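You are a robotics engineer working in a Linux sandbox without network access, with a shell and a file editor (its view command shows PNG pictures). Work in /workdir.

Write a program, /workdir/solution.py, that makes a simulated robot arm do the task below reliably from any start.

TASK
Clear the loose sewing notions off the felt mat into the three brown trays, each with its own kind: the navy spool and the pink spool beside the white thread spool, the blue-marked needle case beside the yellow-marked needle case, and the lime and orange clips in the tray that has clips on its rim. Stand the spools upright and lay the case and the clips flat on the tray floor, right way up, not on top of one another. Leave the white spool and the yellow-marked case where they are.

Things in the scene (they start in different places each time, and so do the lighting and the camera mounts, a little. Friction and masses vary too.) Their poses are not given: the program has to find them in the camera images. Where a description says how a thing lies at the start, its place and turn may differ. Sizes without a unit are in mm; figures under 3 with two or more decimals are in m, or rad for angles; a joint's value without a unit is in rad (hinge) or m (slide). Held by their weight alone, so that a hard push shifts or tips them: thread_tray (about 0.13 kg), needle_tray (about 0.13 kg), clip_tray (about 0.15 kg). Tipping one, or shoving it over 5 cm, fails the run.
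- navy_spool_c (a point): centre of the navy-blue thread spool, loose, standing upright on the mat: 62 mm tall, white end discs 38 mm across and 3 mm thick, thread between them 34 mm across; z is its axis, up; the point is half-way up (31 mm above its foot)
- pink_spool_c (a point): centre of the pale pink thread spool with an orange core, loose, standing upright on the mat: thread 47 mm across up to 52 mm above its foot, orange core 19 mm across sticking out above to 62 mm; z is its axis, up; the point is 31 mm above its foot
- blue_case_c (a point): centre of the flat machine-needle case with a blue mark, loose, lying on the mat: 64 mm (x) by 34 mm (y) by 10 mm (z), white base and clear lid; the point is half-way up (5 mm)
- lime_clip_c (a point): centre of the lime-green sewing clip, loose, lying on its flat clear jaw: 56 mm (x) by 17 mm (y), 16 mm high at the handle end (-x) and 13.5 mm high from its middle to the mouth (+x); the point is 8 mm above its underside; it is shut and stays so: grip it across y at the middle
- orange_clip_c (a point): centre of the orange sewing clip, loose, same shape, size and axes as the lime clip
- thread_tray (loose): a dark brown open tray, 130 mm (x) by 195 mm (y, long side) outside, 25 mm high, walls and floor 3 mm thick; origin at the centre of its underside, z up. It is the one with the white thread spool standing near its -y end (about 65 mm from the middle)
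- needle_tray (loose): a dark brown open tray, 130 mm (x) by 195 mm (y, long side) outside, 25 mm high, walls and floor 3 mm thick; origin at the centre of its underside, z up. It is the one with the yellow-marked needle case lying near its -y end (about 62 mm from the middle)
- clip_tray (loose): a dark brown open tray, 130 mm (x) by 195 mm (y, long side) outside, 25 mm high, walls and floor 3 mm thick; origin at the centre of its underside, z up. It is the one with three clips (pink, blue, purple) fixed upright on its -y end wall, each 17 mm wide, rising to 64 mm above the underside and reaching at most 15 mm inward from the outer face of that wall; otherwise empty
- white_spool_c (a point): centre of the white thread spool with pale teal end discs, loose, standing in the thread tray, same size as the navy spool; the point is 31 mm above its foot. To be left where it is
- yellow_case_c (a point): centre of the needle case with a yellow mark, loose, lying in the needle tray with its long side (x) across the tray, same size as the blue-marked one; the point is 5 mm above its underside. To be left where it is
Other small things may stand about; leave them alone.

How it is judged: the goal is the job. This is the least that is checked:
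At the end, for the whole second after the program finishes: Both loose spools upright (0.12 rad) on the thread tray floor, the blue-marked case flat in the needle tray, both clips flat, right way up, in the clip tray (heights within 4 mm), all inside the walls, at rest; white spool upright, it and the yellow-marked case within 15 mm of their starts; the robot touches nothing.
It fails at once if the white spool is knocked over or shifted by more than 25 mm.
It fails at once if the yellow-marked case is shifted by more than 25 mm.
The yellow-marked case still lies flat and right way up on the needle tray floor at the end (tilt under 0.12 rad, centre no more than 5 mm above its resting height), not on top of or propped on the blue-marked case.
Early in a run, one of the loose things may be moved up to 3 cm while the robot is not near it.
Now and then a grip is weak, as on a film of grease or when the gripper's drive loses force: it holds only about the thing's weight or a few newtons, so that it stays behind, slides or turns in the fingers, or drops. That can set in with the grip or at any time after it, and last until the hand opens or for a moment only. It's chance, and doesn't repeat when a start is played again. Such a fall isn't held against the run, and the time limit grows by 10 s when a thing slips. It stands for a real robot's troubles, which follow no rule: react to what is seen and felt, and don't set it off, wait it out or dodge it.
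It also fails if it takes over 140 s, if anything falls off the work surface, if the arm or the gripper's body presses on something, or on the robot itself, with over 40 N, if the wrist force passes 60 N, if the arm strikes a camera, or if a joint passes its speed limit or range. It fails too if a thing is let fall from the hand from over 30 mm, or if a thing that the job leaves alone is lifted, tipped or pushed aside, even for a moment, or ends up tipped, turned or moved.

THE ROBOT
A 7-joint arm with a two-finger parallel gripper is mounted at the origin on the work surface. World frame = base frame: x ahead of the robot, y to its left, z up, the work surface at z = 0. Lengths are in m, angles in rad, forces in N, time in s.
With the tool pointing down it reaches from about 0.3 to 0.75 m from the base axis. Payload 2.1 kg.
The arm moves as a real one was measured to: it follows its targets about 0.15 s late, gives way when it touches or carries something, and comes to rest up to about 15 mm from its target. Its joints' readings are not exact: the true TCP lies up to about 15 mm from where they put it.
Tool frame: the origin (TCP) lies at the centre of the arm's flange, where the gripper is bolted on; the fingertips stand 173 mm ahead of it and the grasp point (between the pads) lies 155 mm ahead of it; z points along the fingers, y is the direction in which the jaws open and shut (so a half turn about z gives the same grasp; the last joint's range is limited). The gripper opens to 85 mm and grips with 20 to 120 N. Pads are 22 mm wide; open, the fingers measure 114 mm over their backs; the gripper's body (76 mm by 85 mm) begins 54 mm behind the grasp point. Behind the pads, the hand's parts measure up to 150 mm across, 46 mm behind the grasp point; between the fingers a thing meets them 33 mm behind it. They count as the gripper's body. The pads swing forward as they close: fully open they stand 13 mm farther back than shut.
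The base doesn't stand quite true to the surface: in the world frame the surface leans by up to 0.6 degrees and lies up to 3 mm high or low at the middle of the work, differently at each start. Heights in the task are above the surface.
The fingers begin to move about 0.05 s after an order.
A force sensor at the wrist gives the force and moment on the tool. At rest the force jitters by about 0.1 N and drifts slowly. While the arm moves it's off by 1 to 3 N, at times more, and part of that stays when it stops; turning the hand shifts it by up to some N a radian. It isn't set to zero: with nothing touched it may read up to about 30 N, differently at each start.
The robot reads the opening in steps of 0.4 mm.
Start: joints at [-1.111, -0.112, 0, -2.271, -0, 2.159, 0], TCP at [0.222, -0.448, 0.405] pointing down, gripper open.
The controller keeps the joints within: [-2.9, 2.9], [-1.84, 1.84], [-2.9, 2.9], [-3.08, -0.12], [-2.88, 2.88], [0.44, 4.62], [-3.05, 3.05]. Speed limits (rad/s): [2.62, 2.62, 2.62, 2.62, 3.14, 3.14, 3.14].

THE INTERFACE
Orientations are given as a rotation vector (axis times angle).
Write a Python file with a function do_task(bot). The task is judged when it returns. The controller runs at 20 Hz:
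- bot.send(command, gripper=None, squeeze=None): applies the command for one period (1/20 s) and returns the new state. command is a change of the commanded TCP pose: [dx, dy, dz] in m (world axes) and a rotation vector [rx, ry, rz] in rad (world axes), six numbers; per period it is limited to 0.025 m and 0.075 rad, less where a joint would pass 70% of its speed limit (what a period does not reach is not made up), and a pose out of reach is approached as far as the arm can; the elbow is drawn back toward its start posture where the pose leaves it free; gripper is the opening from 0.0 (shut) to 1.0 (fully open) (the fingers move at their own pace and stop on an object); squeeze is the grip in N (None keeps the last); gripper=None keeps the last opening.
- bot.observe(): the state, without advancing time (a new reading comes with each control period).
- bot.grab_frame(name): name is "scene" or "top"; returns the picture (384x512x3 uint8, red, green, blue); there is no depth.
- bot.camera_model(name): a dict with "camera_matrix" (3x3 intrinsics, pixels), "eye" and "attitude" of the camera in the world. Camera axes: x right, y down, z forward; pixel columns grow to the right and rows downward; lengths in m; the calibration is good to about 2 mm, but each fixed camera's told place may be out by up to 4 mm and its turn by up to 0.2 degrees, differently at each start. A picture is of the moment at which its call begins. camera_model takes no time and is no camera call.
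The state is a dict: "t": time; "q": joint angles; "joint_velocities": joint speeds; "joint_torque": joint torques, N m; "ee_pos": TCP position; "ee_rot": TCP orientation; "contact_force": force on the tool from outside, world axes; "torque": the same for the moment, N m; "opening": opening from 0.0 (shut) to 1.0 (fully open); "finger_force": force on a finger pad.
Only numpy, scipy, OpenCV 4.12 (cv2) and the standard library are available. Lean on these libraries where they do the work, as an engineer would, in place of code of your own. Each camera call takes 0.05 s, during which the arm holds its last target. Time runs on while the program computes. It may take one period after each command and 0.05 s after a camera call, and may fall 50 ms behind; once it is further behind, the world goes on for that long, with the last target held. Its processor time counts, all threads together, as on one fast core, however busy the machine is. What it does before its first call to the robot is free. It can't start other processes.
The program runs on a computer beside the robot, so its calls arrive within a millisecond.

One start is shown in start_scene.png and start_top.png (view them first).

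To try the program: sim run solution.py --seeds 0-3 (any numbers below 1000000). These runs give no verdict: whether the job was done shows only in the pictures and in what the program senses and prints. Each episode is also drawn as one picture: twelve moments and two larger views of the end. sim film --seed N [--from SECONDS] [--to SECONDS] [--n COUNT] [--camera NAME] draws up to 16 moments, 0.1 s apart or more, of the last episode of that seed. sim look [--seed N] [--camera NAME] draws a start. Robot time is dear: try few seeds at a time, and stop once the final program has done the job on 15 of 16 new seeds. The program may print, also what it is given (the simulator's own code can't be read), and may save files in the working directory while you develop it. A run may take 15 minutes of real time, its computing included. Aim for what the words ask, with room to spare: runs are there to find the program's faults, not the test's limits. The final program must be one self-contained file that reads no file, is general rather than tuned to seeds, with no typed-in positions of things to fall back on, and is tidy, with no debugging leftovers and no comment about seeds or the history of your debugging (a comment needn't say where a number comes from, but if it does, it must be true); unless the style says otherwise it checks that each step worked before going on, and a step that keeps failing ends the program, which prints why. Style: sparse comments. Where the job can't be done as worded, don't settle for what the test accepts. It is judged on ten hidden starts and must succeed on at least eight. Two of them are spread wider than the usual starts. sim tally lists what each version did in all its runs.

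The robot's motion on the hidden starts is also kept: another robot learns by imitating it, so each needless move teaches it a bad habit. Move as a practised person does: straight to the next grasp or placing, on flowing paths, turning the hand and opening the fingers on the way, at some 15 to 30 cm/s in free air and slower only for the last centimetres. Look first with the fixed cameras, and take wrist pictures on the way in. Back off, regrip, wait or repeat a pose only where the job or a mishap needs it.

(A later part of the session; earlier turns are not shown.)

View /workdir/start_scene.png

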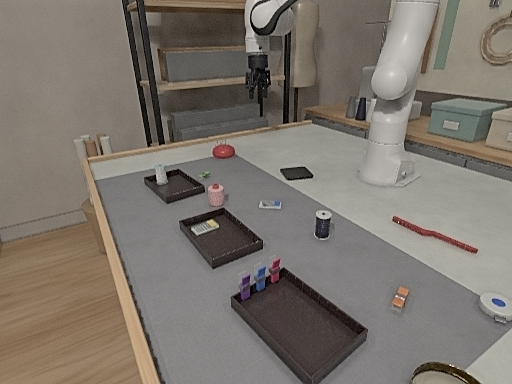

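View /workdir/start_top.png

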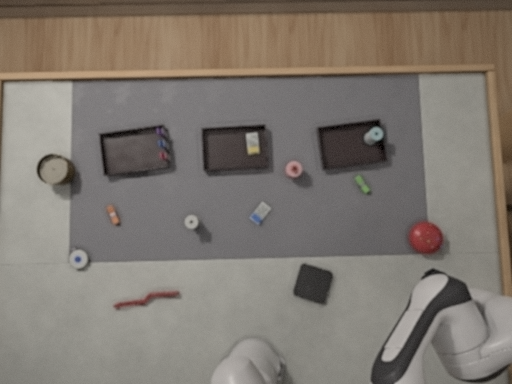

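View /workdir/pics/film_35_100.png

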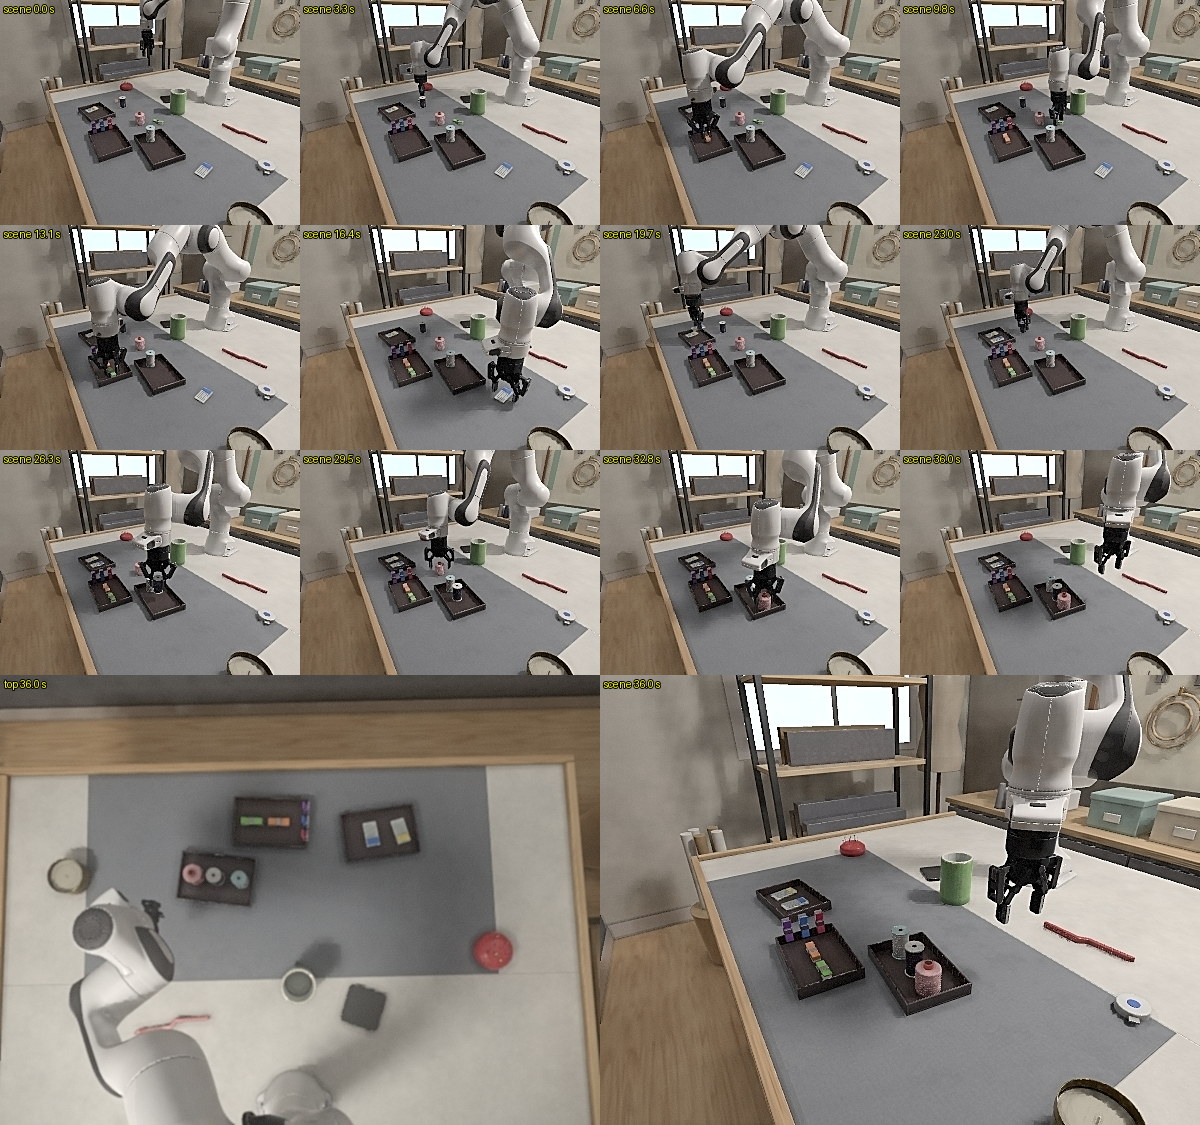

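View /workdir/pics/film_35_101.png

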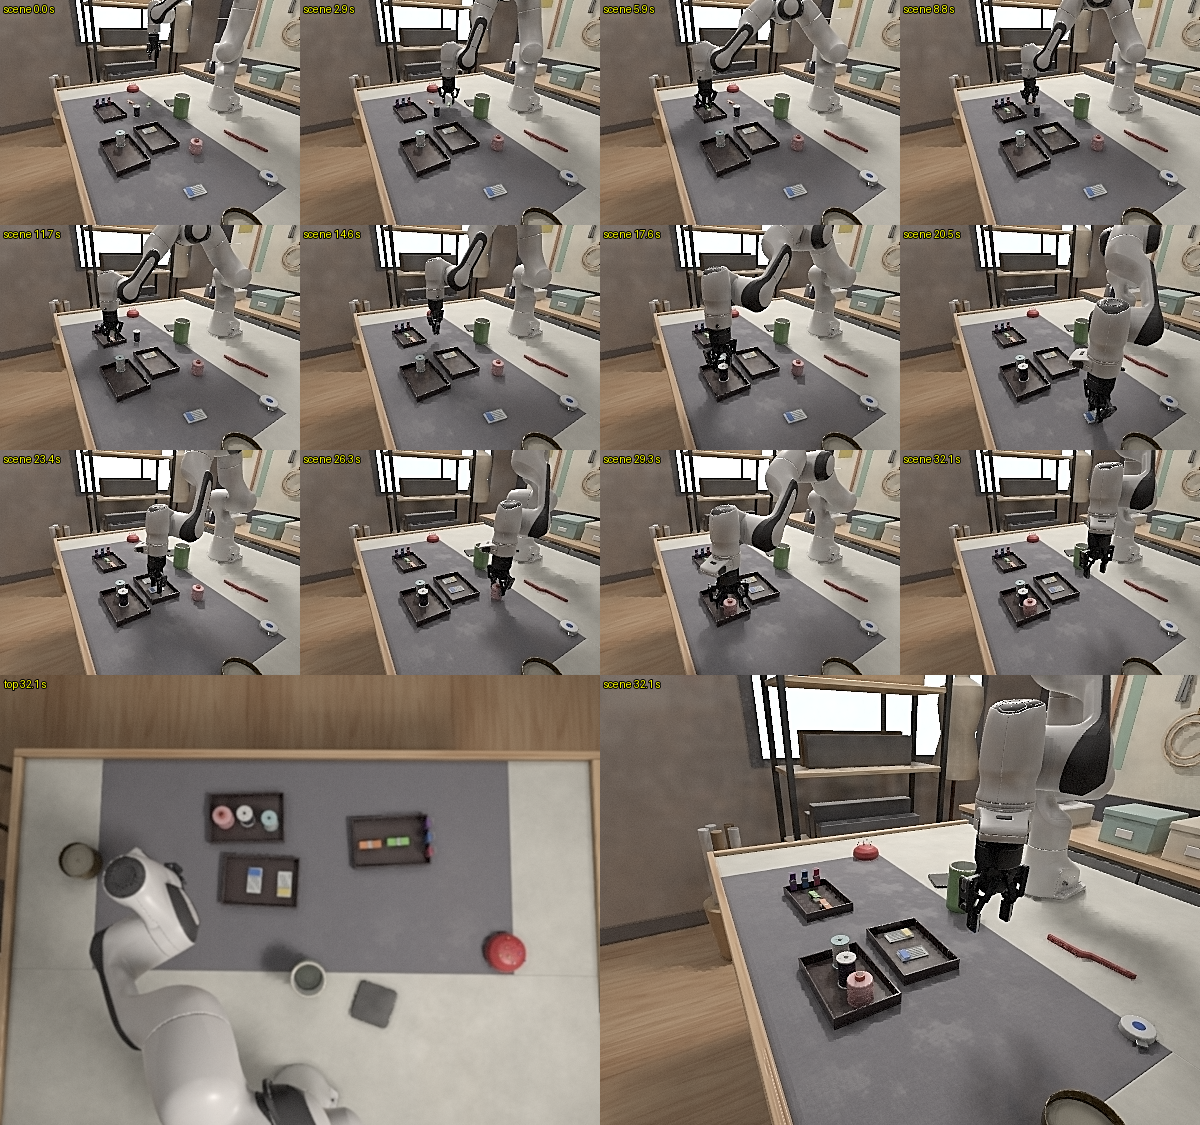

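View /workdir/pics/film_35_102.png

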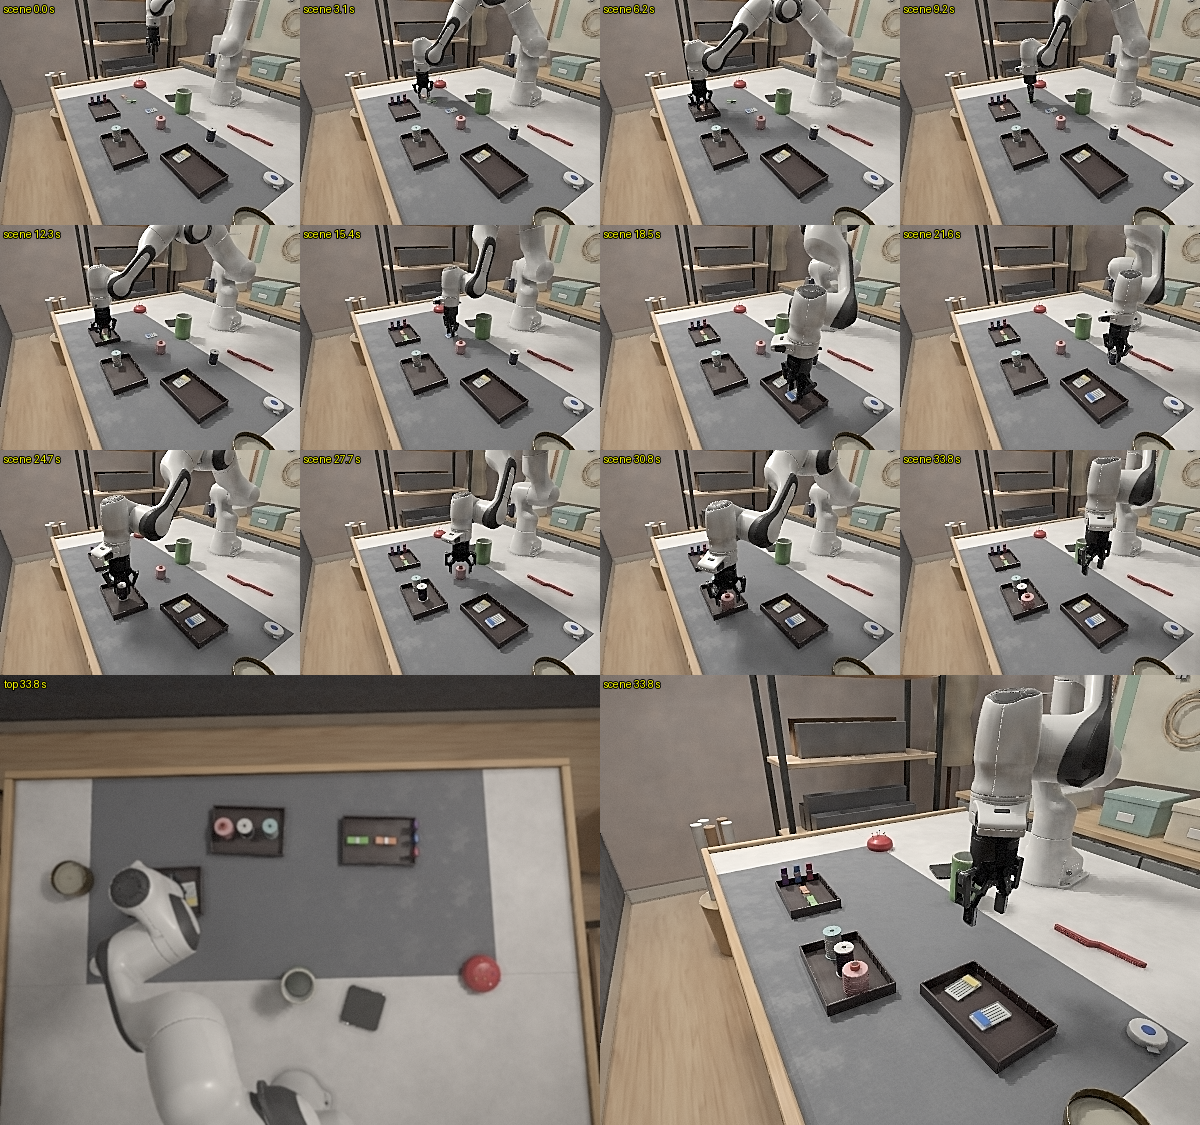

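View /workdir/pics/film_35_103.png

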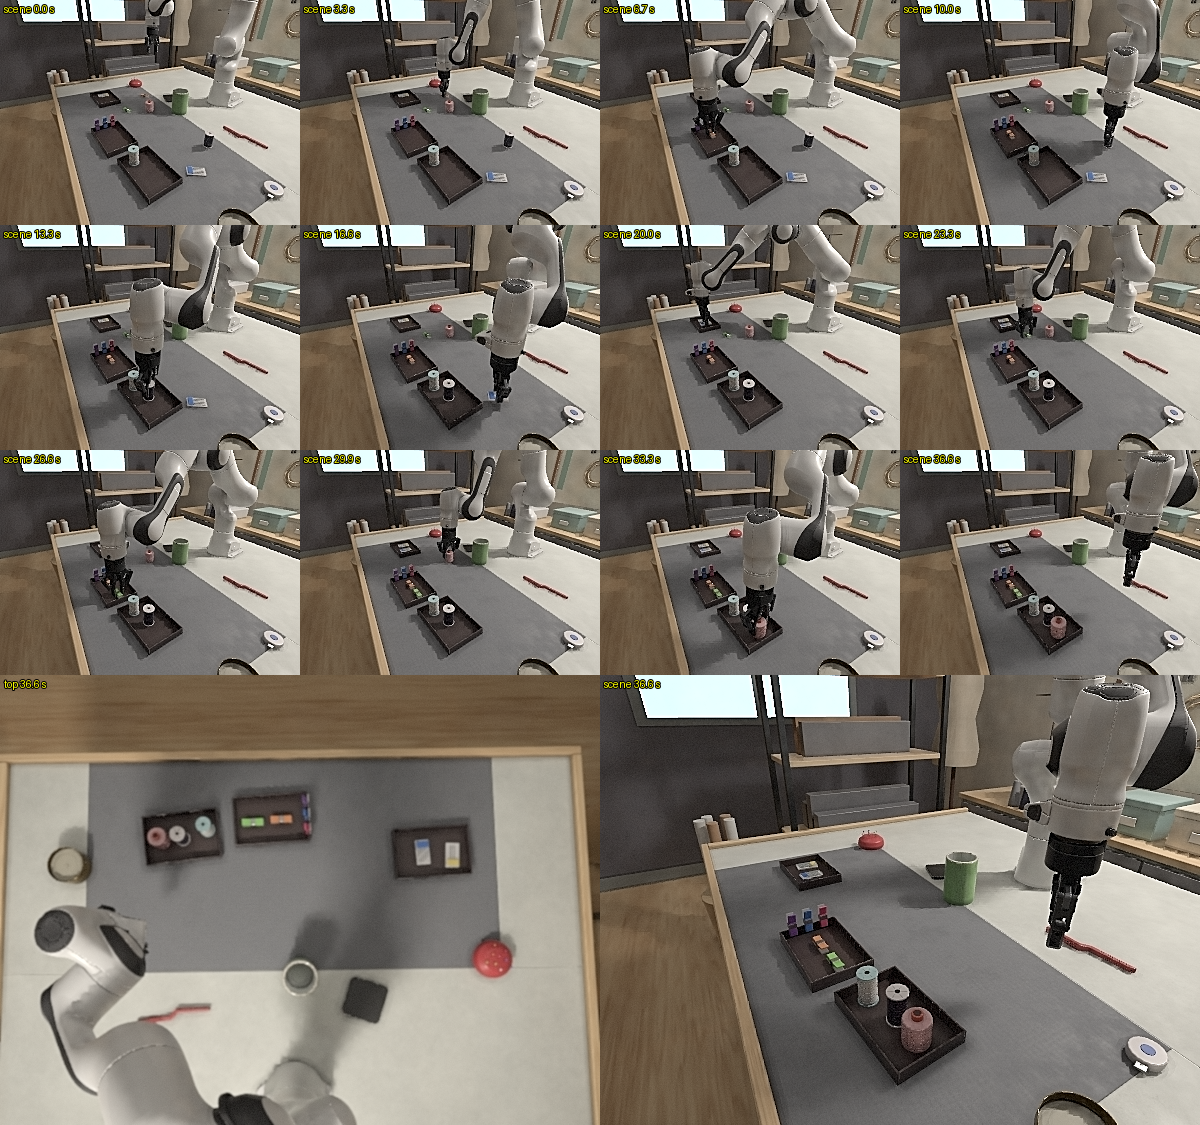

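```bash
cd /workdir && sim run solution.py --seeds 104-107
```

```text
seed 104: ran (35.05 s, 0.35 s of it while the program computed)
  peaks (forces smoothed over 0.04 s; joint_speed as a share of its limit): {'wrist_N': 15.83, 'joint_speed': 0.42}
  printed:
    all five notions are in their trays
seed 105: ran (37.38 s, 0.68 s of it while the program computed)
  peaks (forces smoothed over 0.04 s; joint_speed as a share of its limit): {'wrist_N': 17.17, 'joint_speed': 0.48}
  printed:
    all five notions are in their trays
seed 106: ran (36.84 s, 0.44 s of it while the program computed)
  peaks (forces smoothed over 0.04 s; joint_speed as a share of its limit): {'wrist_N': 9.7, 'joint_speed': 0.47}
  printed:
    all five notions are in their trays
seed 107: ran (35.52 s, 0.62 s of it while the program computed)
  peaks (forces smoothed over 0.04 s; joint_speed as a share of its limit): {'wrist_N': 21.53, 'joint_speed': 0.44}
  printed:
    all five notions are in their trays
seed 104 drawn, picture: /workdir/pics/film_39_104.png
seed 105 drawn, picture: /workdir/pics/film_39_105.png
seed 106 drawn, picture: /workdir/pics/film_39_106.png
seed 107 drawn, picture: /workdir/pics/film_39_107.png
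4 run
```

View /workdir/pics/film_39_104.png

View /workdir/pics/film_39_105.png

View /workdir/pics/film_39_106.png

View /workdir/pics/film_39_107.png

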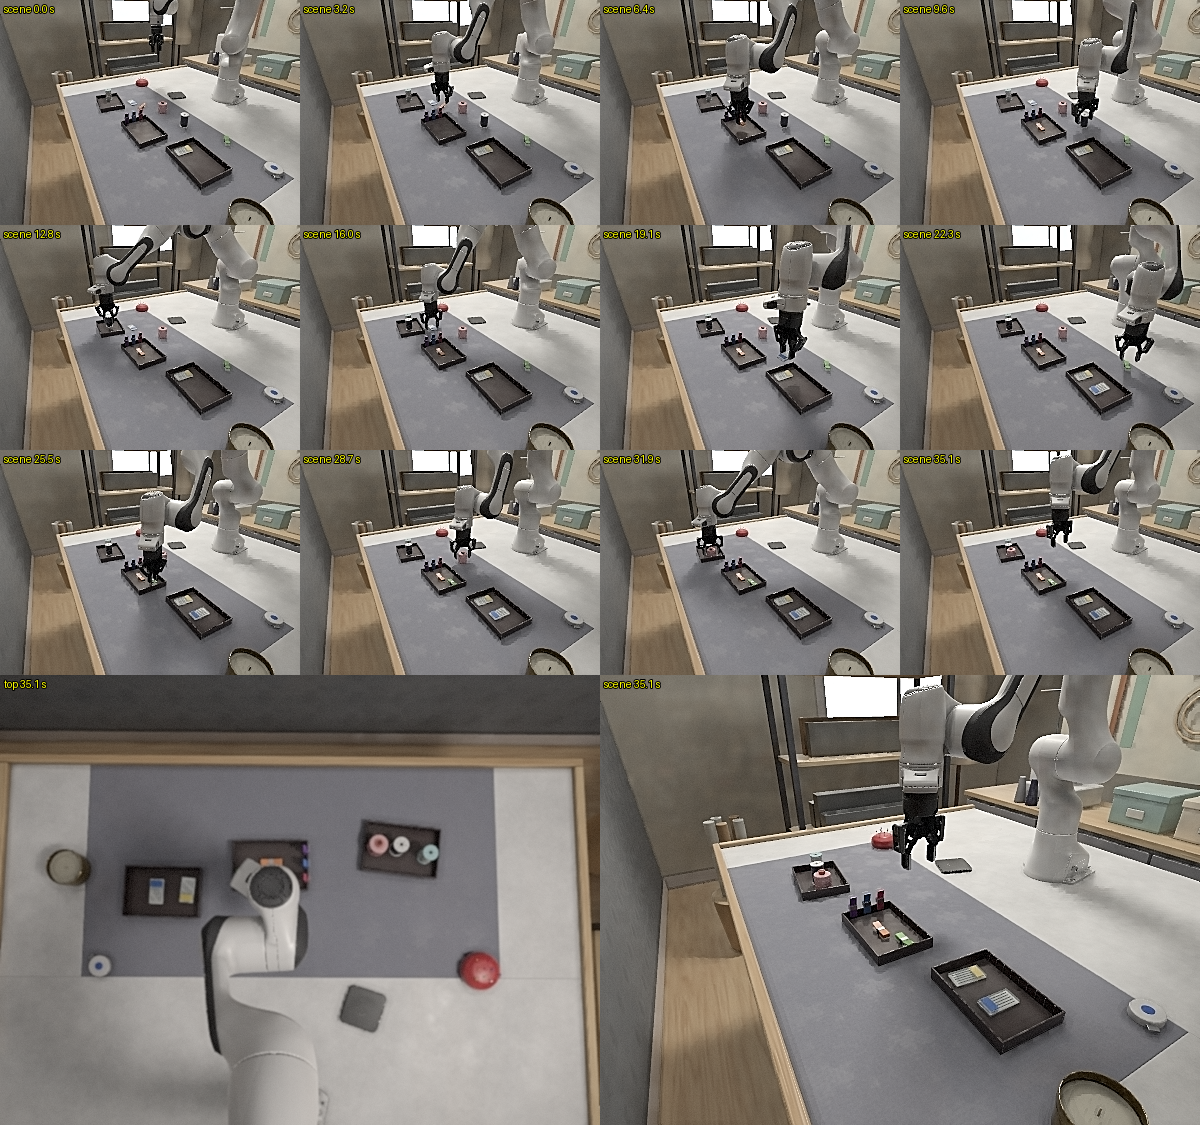

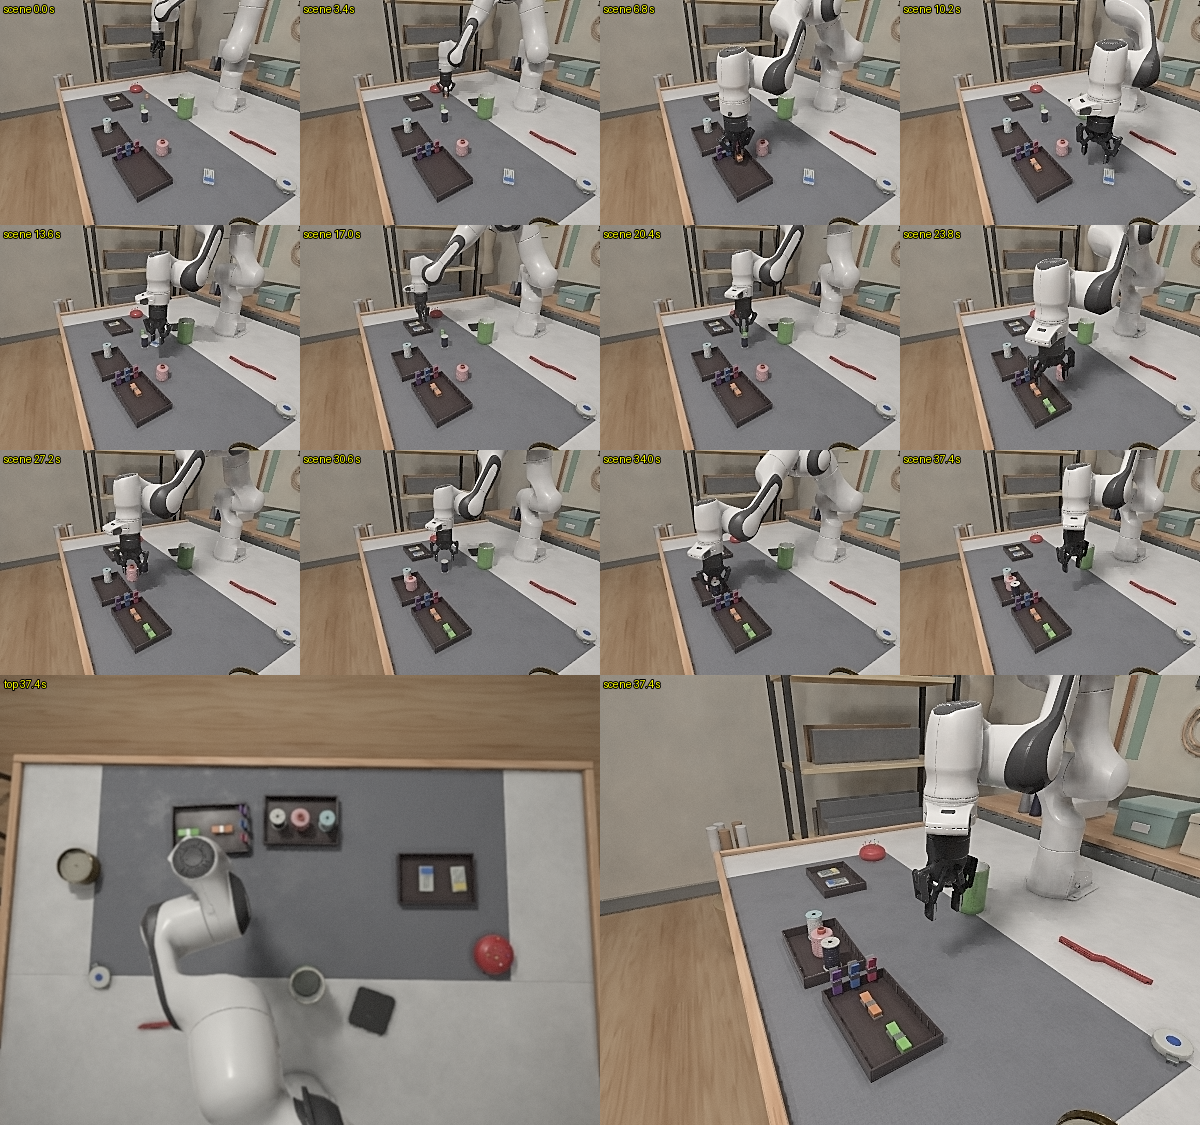

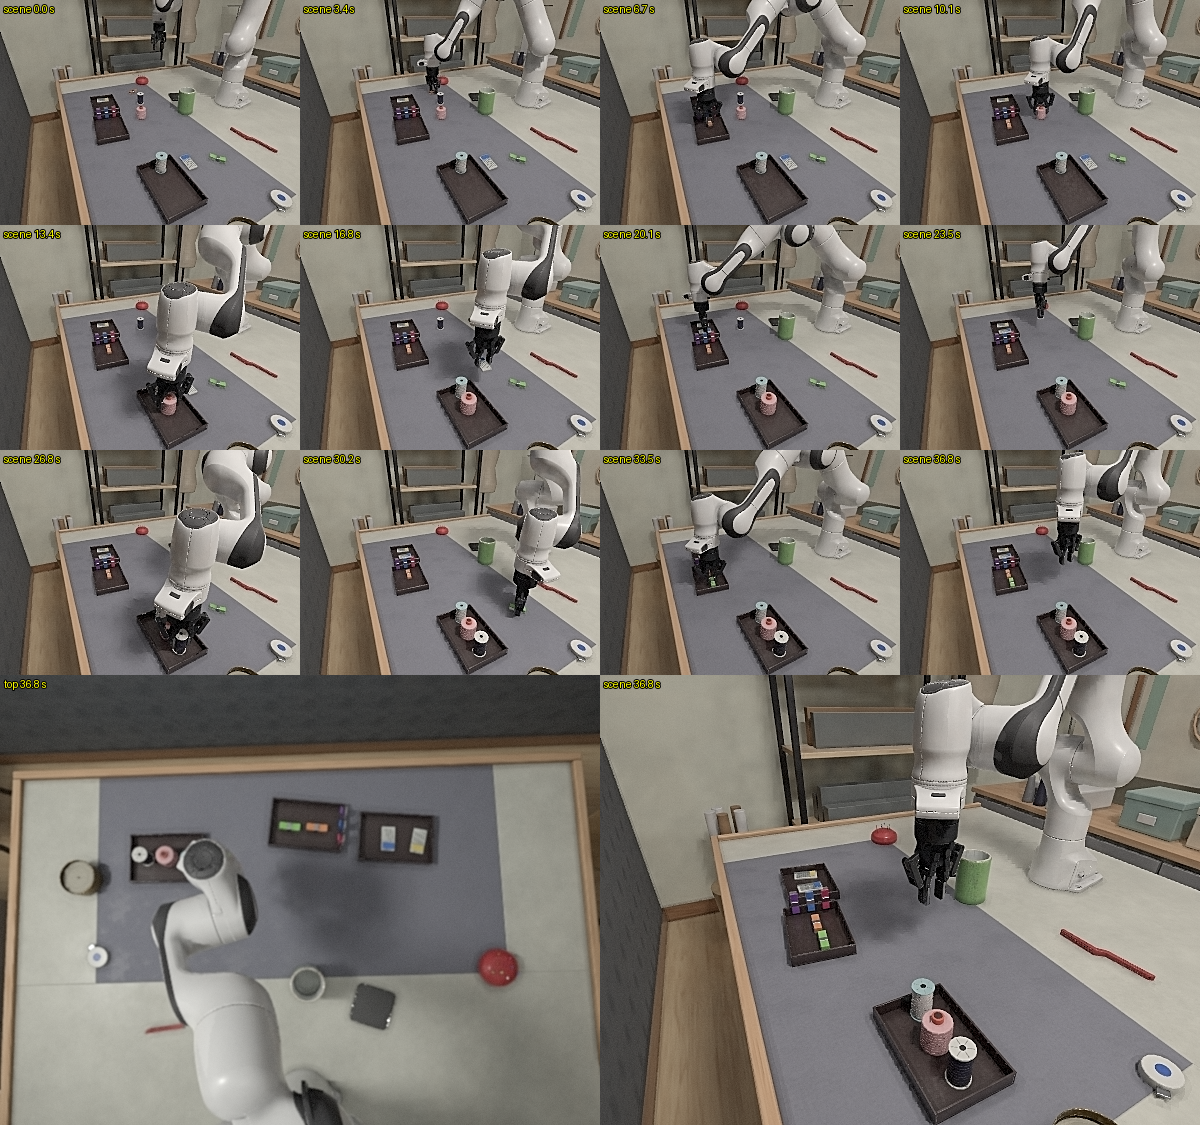

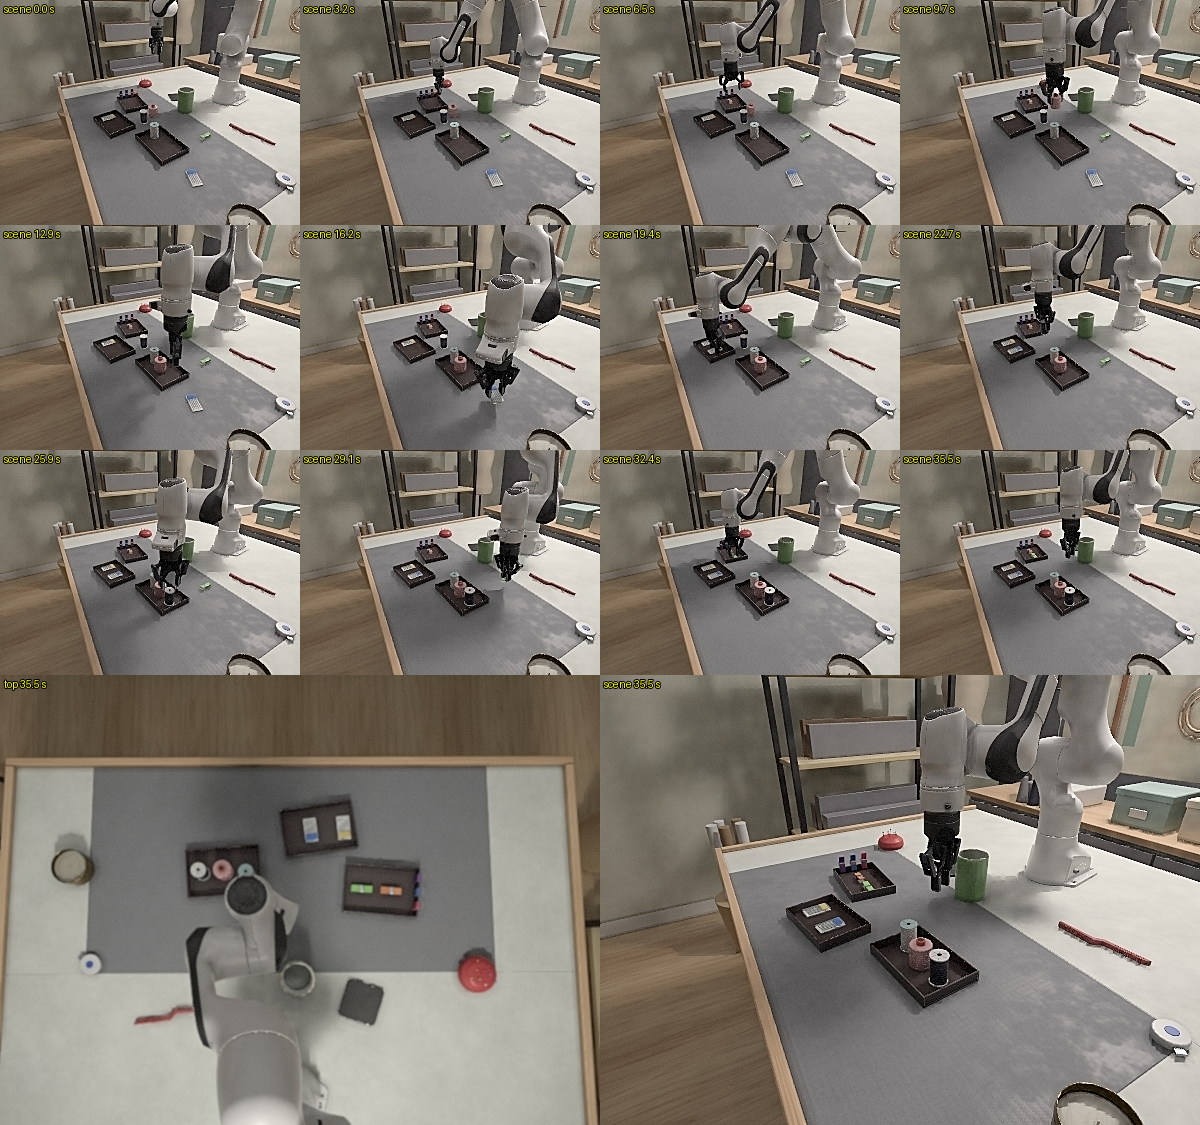

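```bash
cd /workdir && sim run solution.py --seeds 108-111
```

```text
seed 108: ran (35.01 s, 0.41 s of it while the program computed)
  peaks (forces smoothed over 0.04 s; joint_speed as a share of its limit): {'wrist_N': 13.57, 'joint_speed': 0.44}
  printed:
    all five notions are in their trays
seed 109: ran (35.03 s, 0.47 s of it while the program computed)
  peaks (forces smoothed over 0.04 s; joint_speed as a share of its limit): {'wrist_N': 13.62, 'joint_speed': 0.38}
  printed:
    all five notions are in their trays
seed 110: ran (30.91 s, 0.46 s of it while the program computed)
  peaks (forces smoothed over 0.04 s; joint_speed as a share of its limit): {'wrist_N': 9.32, 'joint_speed': 0.42}
  printed:
    all five notions are in their trays
seed 111: ran (34.36 s, 0.46 s of it while the program computed)
  peaks (forces smoothed over 0.04 s; joint_speed as a share of its limit): {'wrist_N': 16.39, 'joint_speed': 0.47}
  printed:
    all five notions are in their trays
seed 108 drawn, picture: /workdir/pics/film_43_108.png
seed 109 drawn, picture: /workdir/pics/film_43_109.png
seed 110 drawn, picture: /workdir/pics/film_43_110.png
seed 111 drawn, picture: /workdir/pics/film_43_111.png
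4 run
```

View /workdir/pics/film_43_108.png

View /workdir/pics/film_43_109.png

View /workdir/pics/film_43_110.png

View /workdir/pics/film_43_111.png

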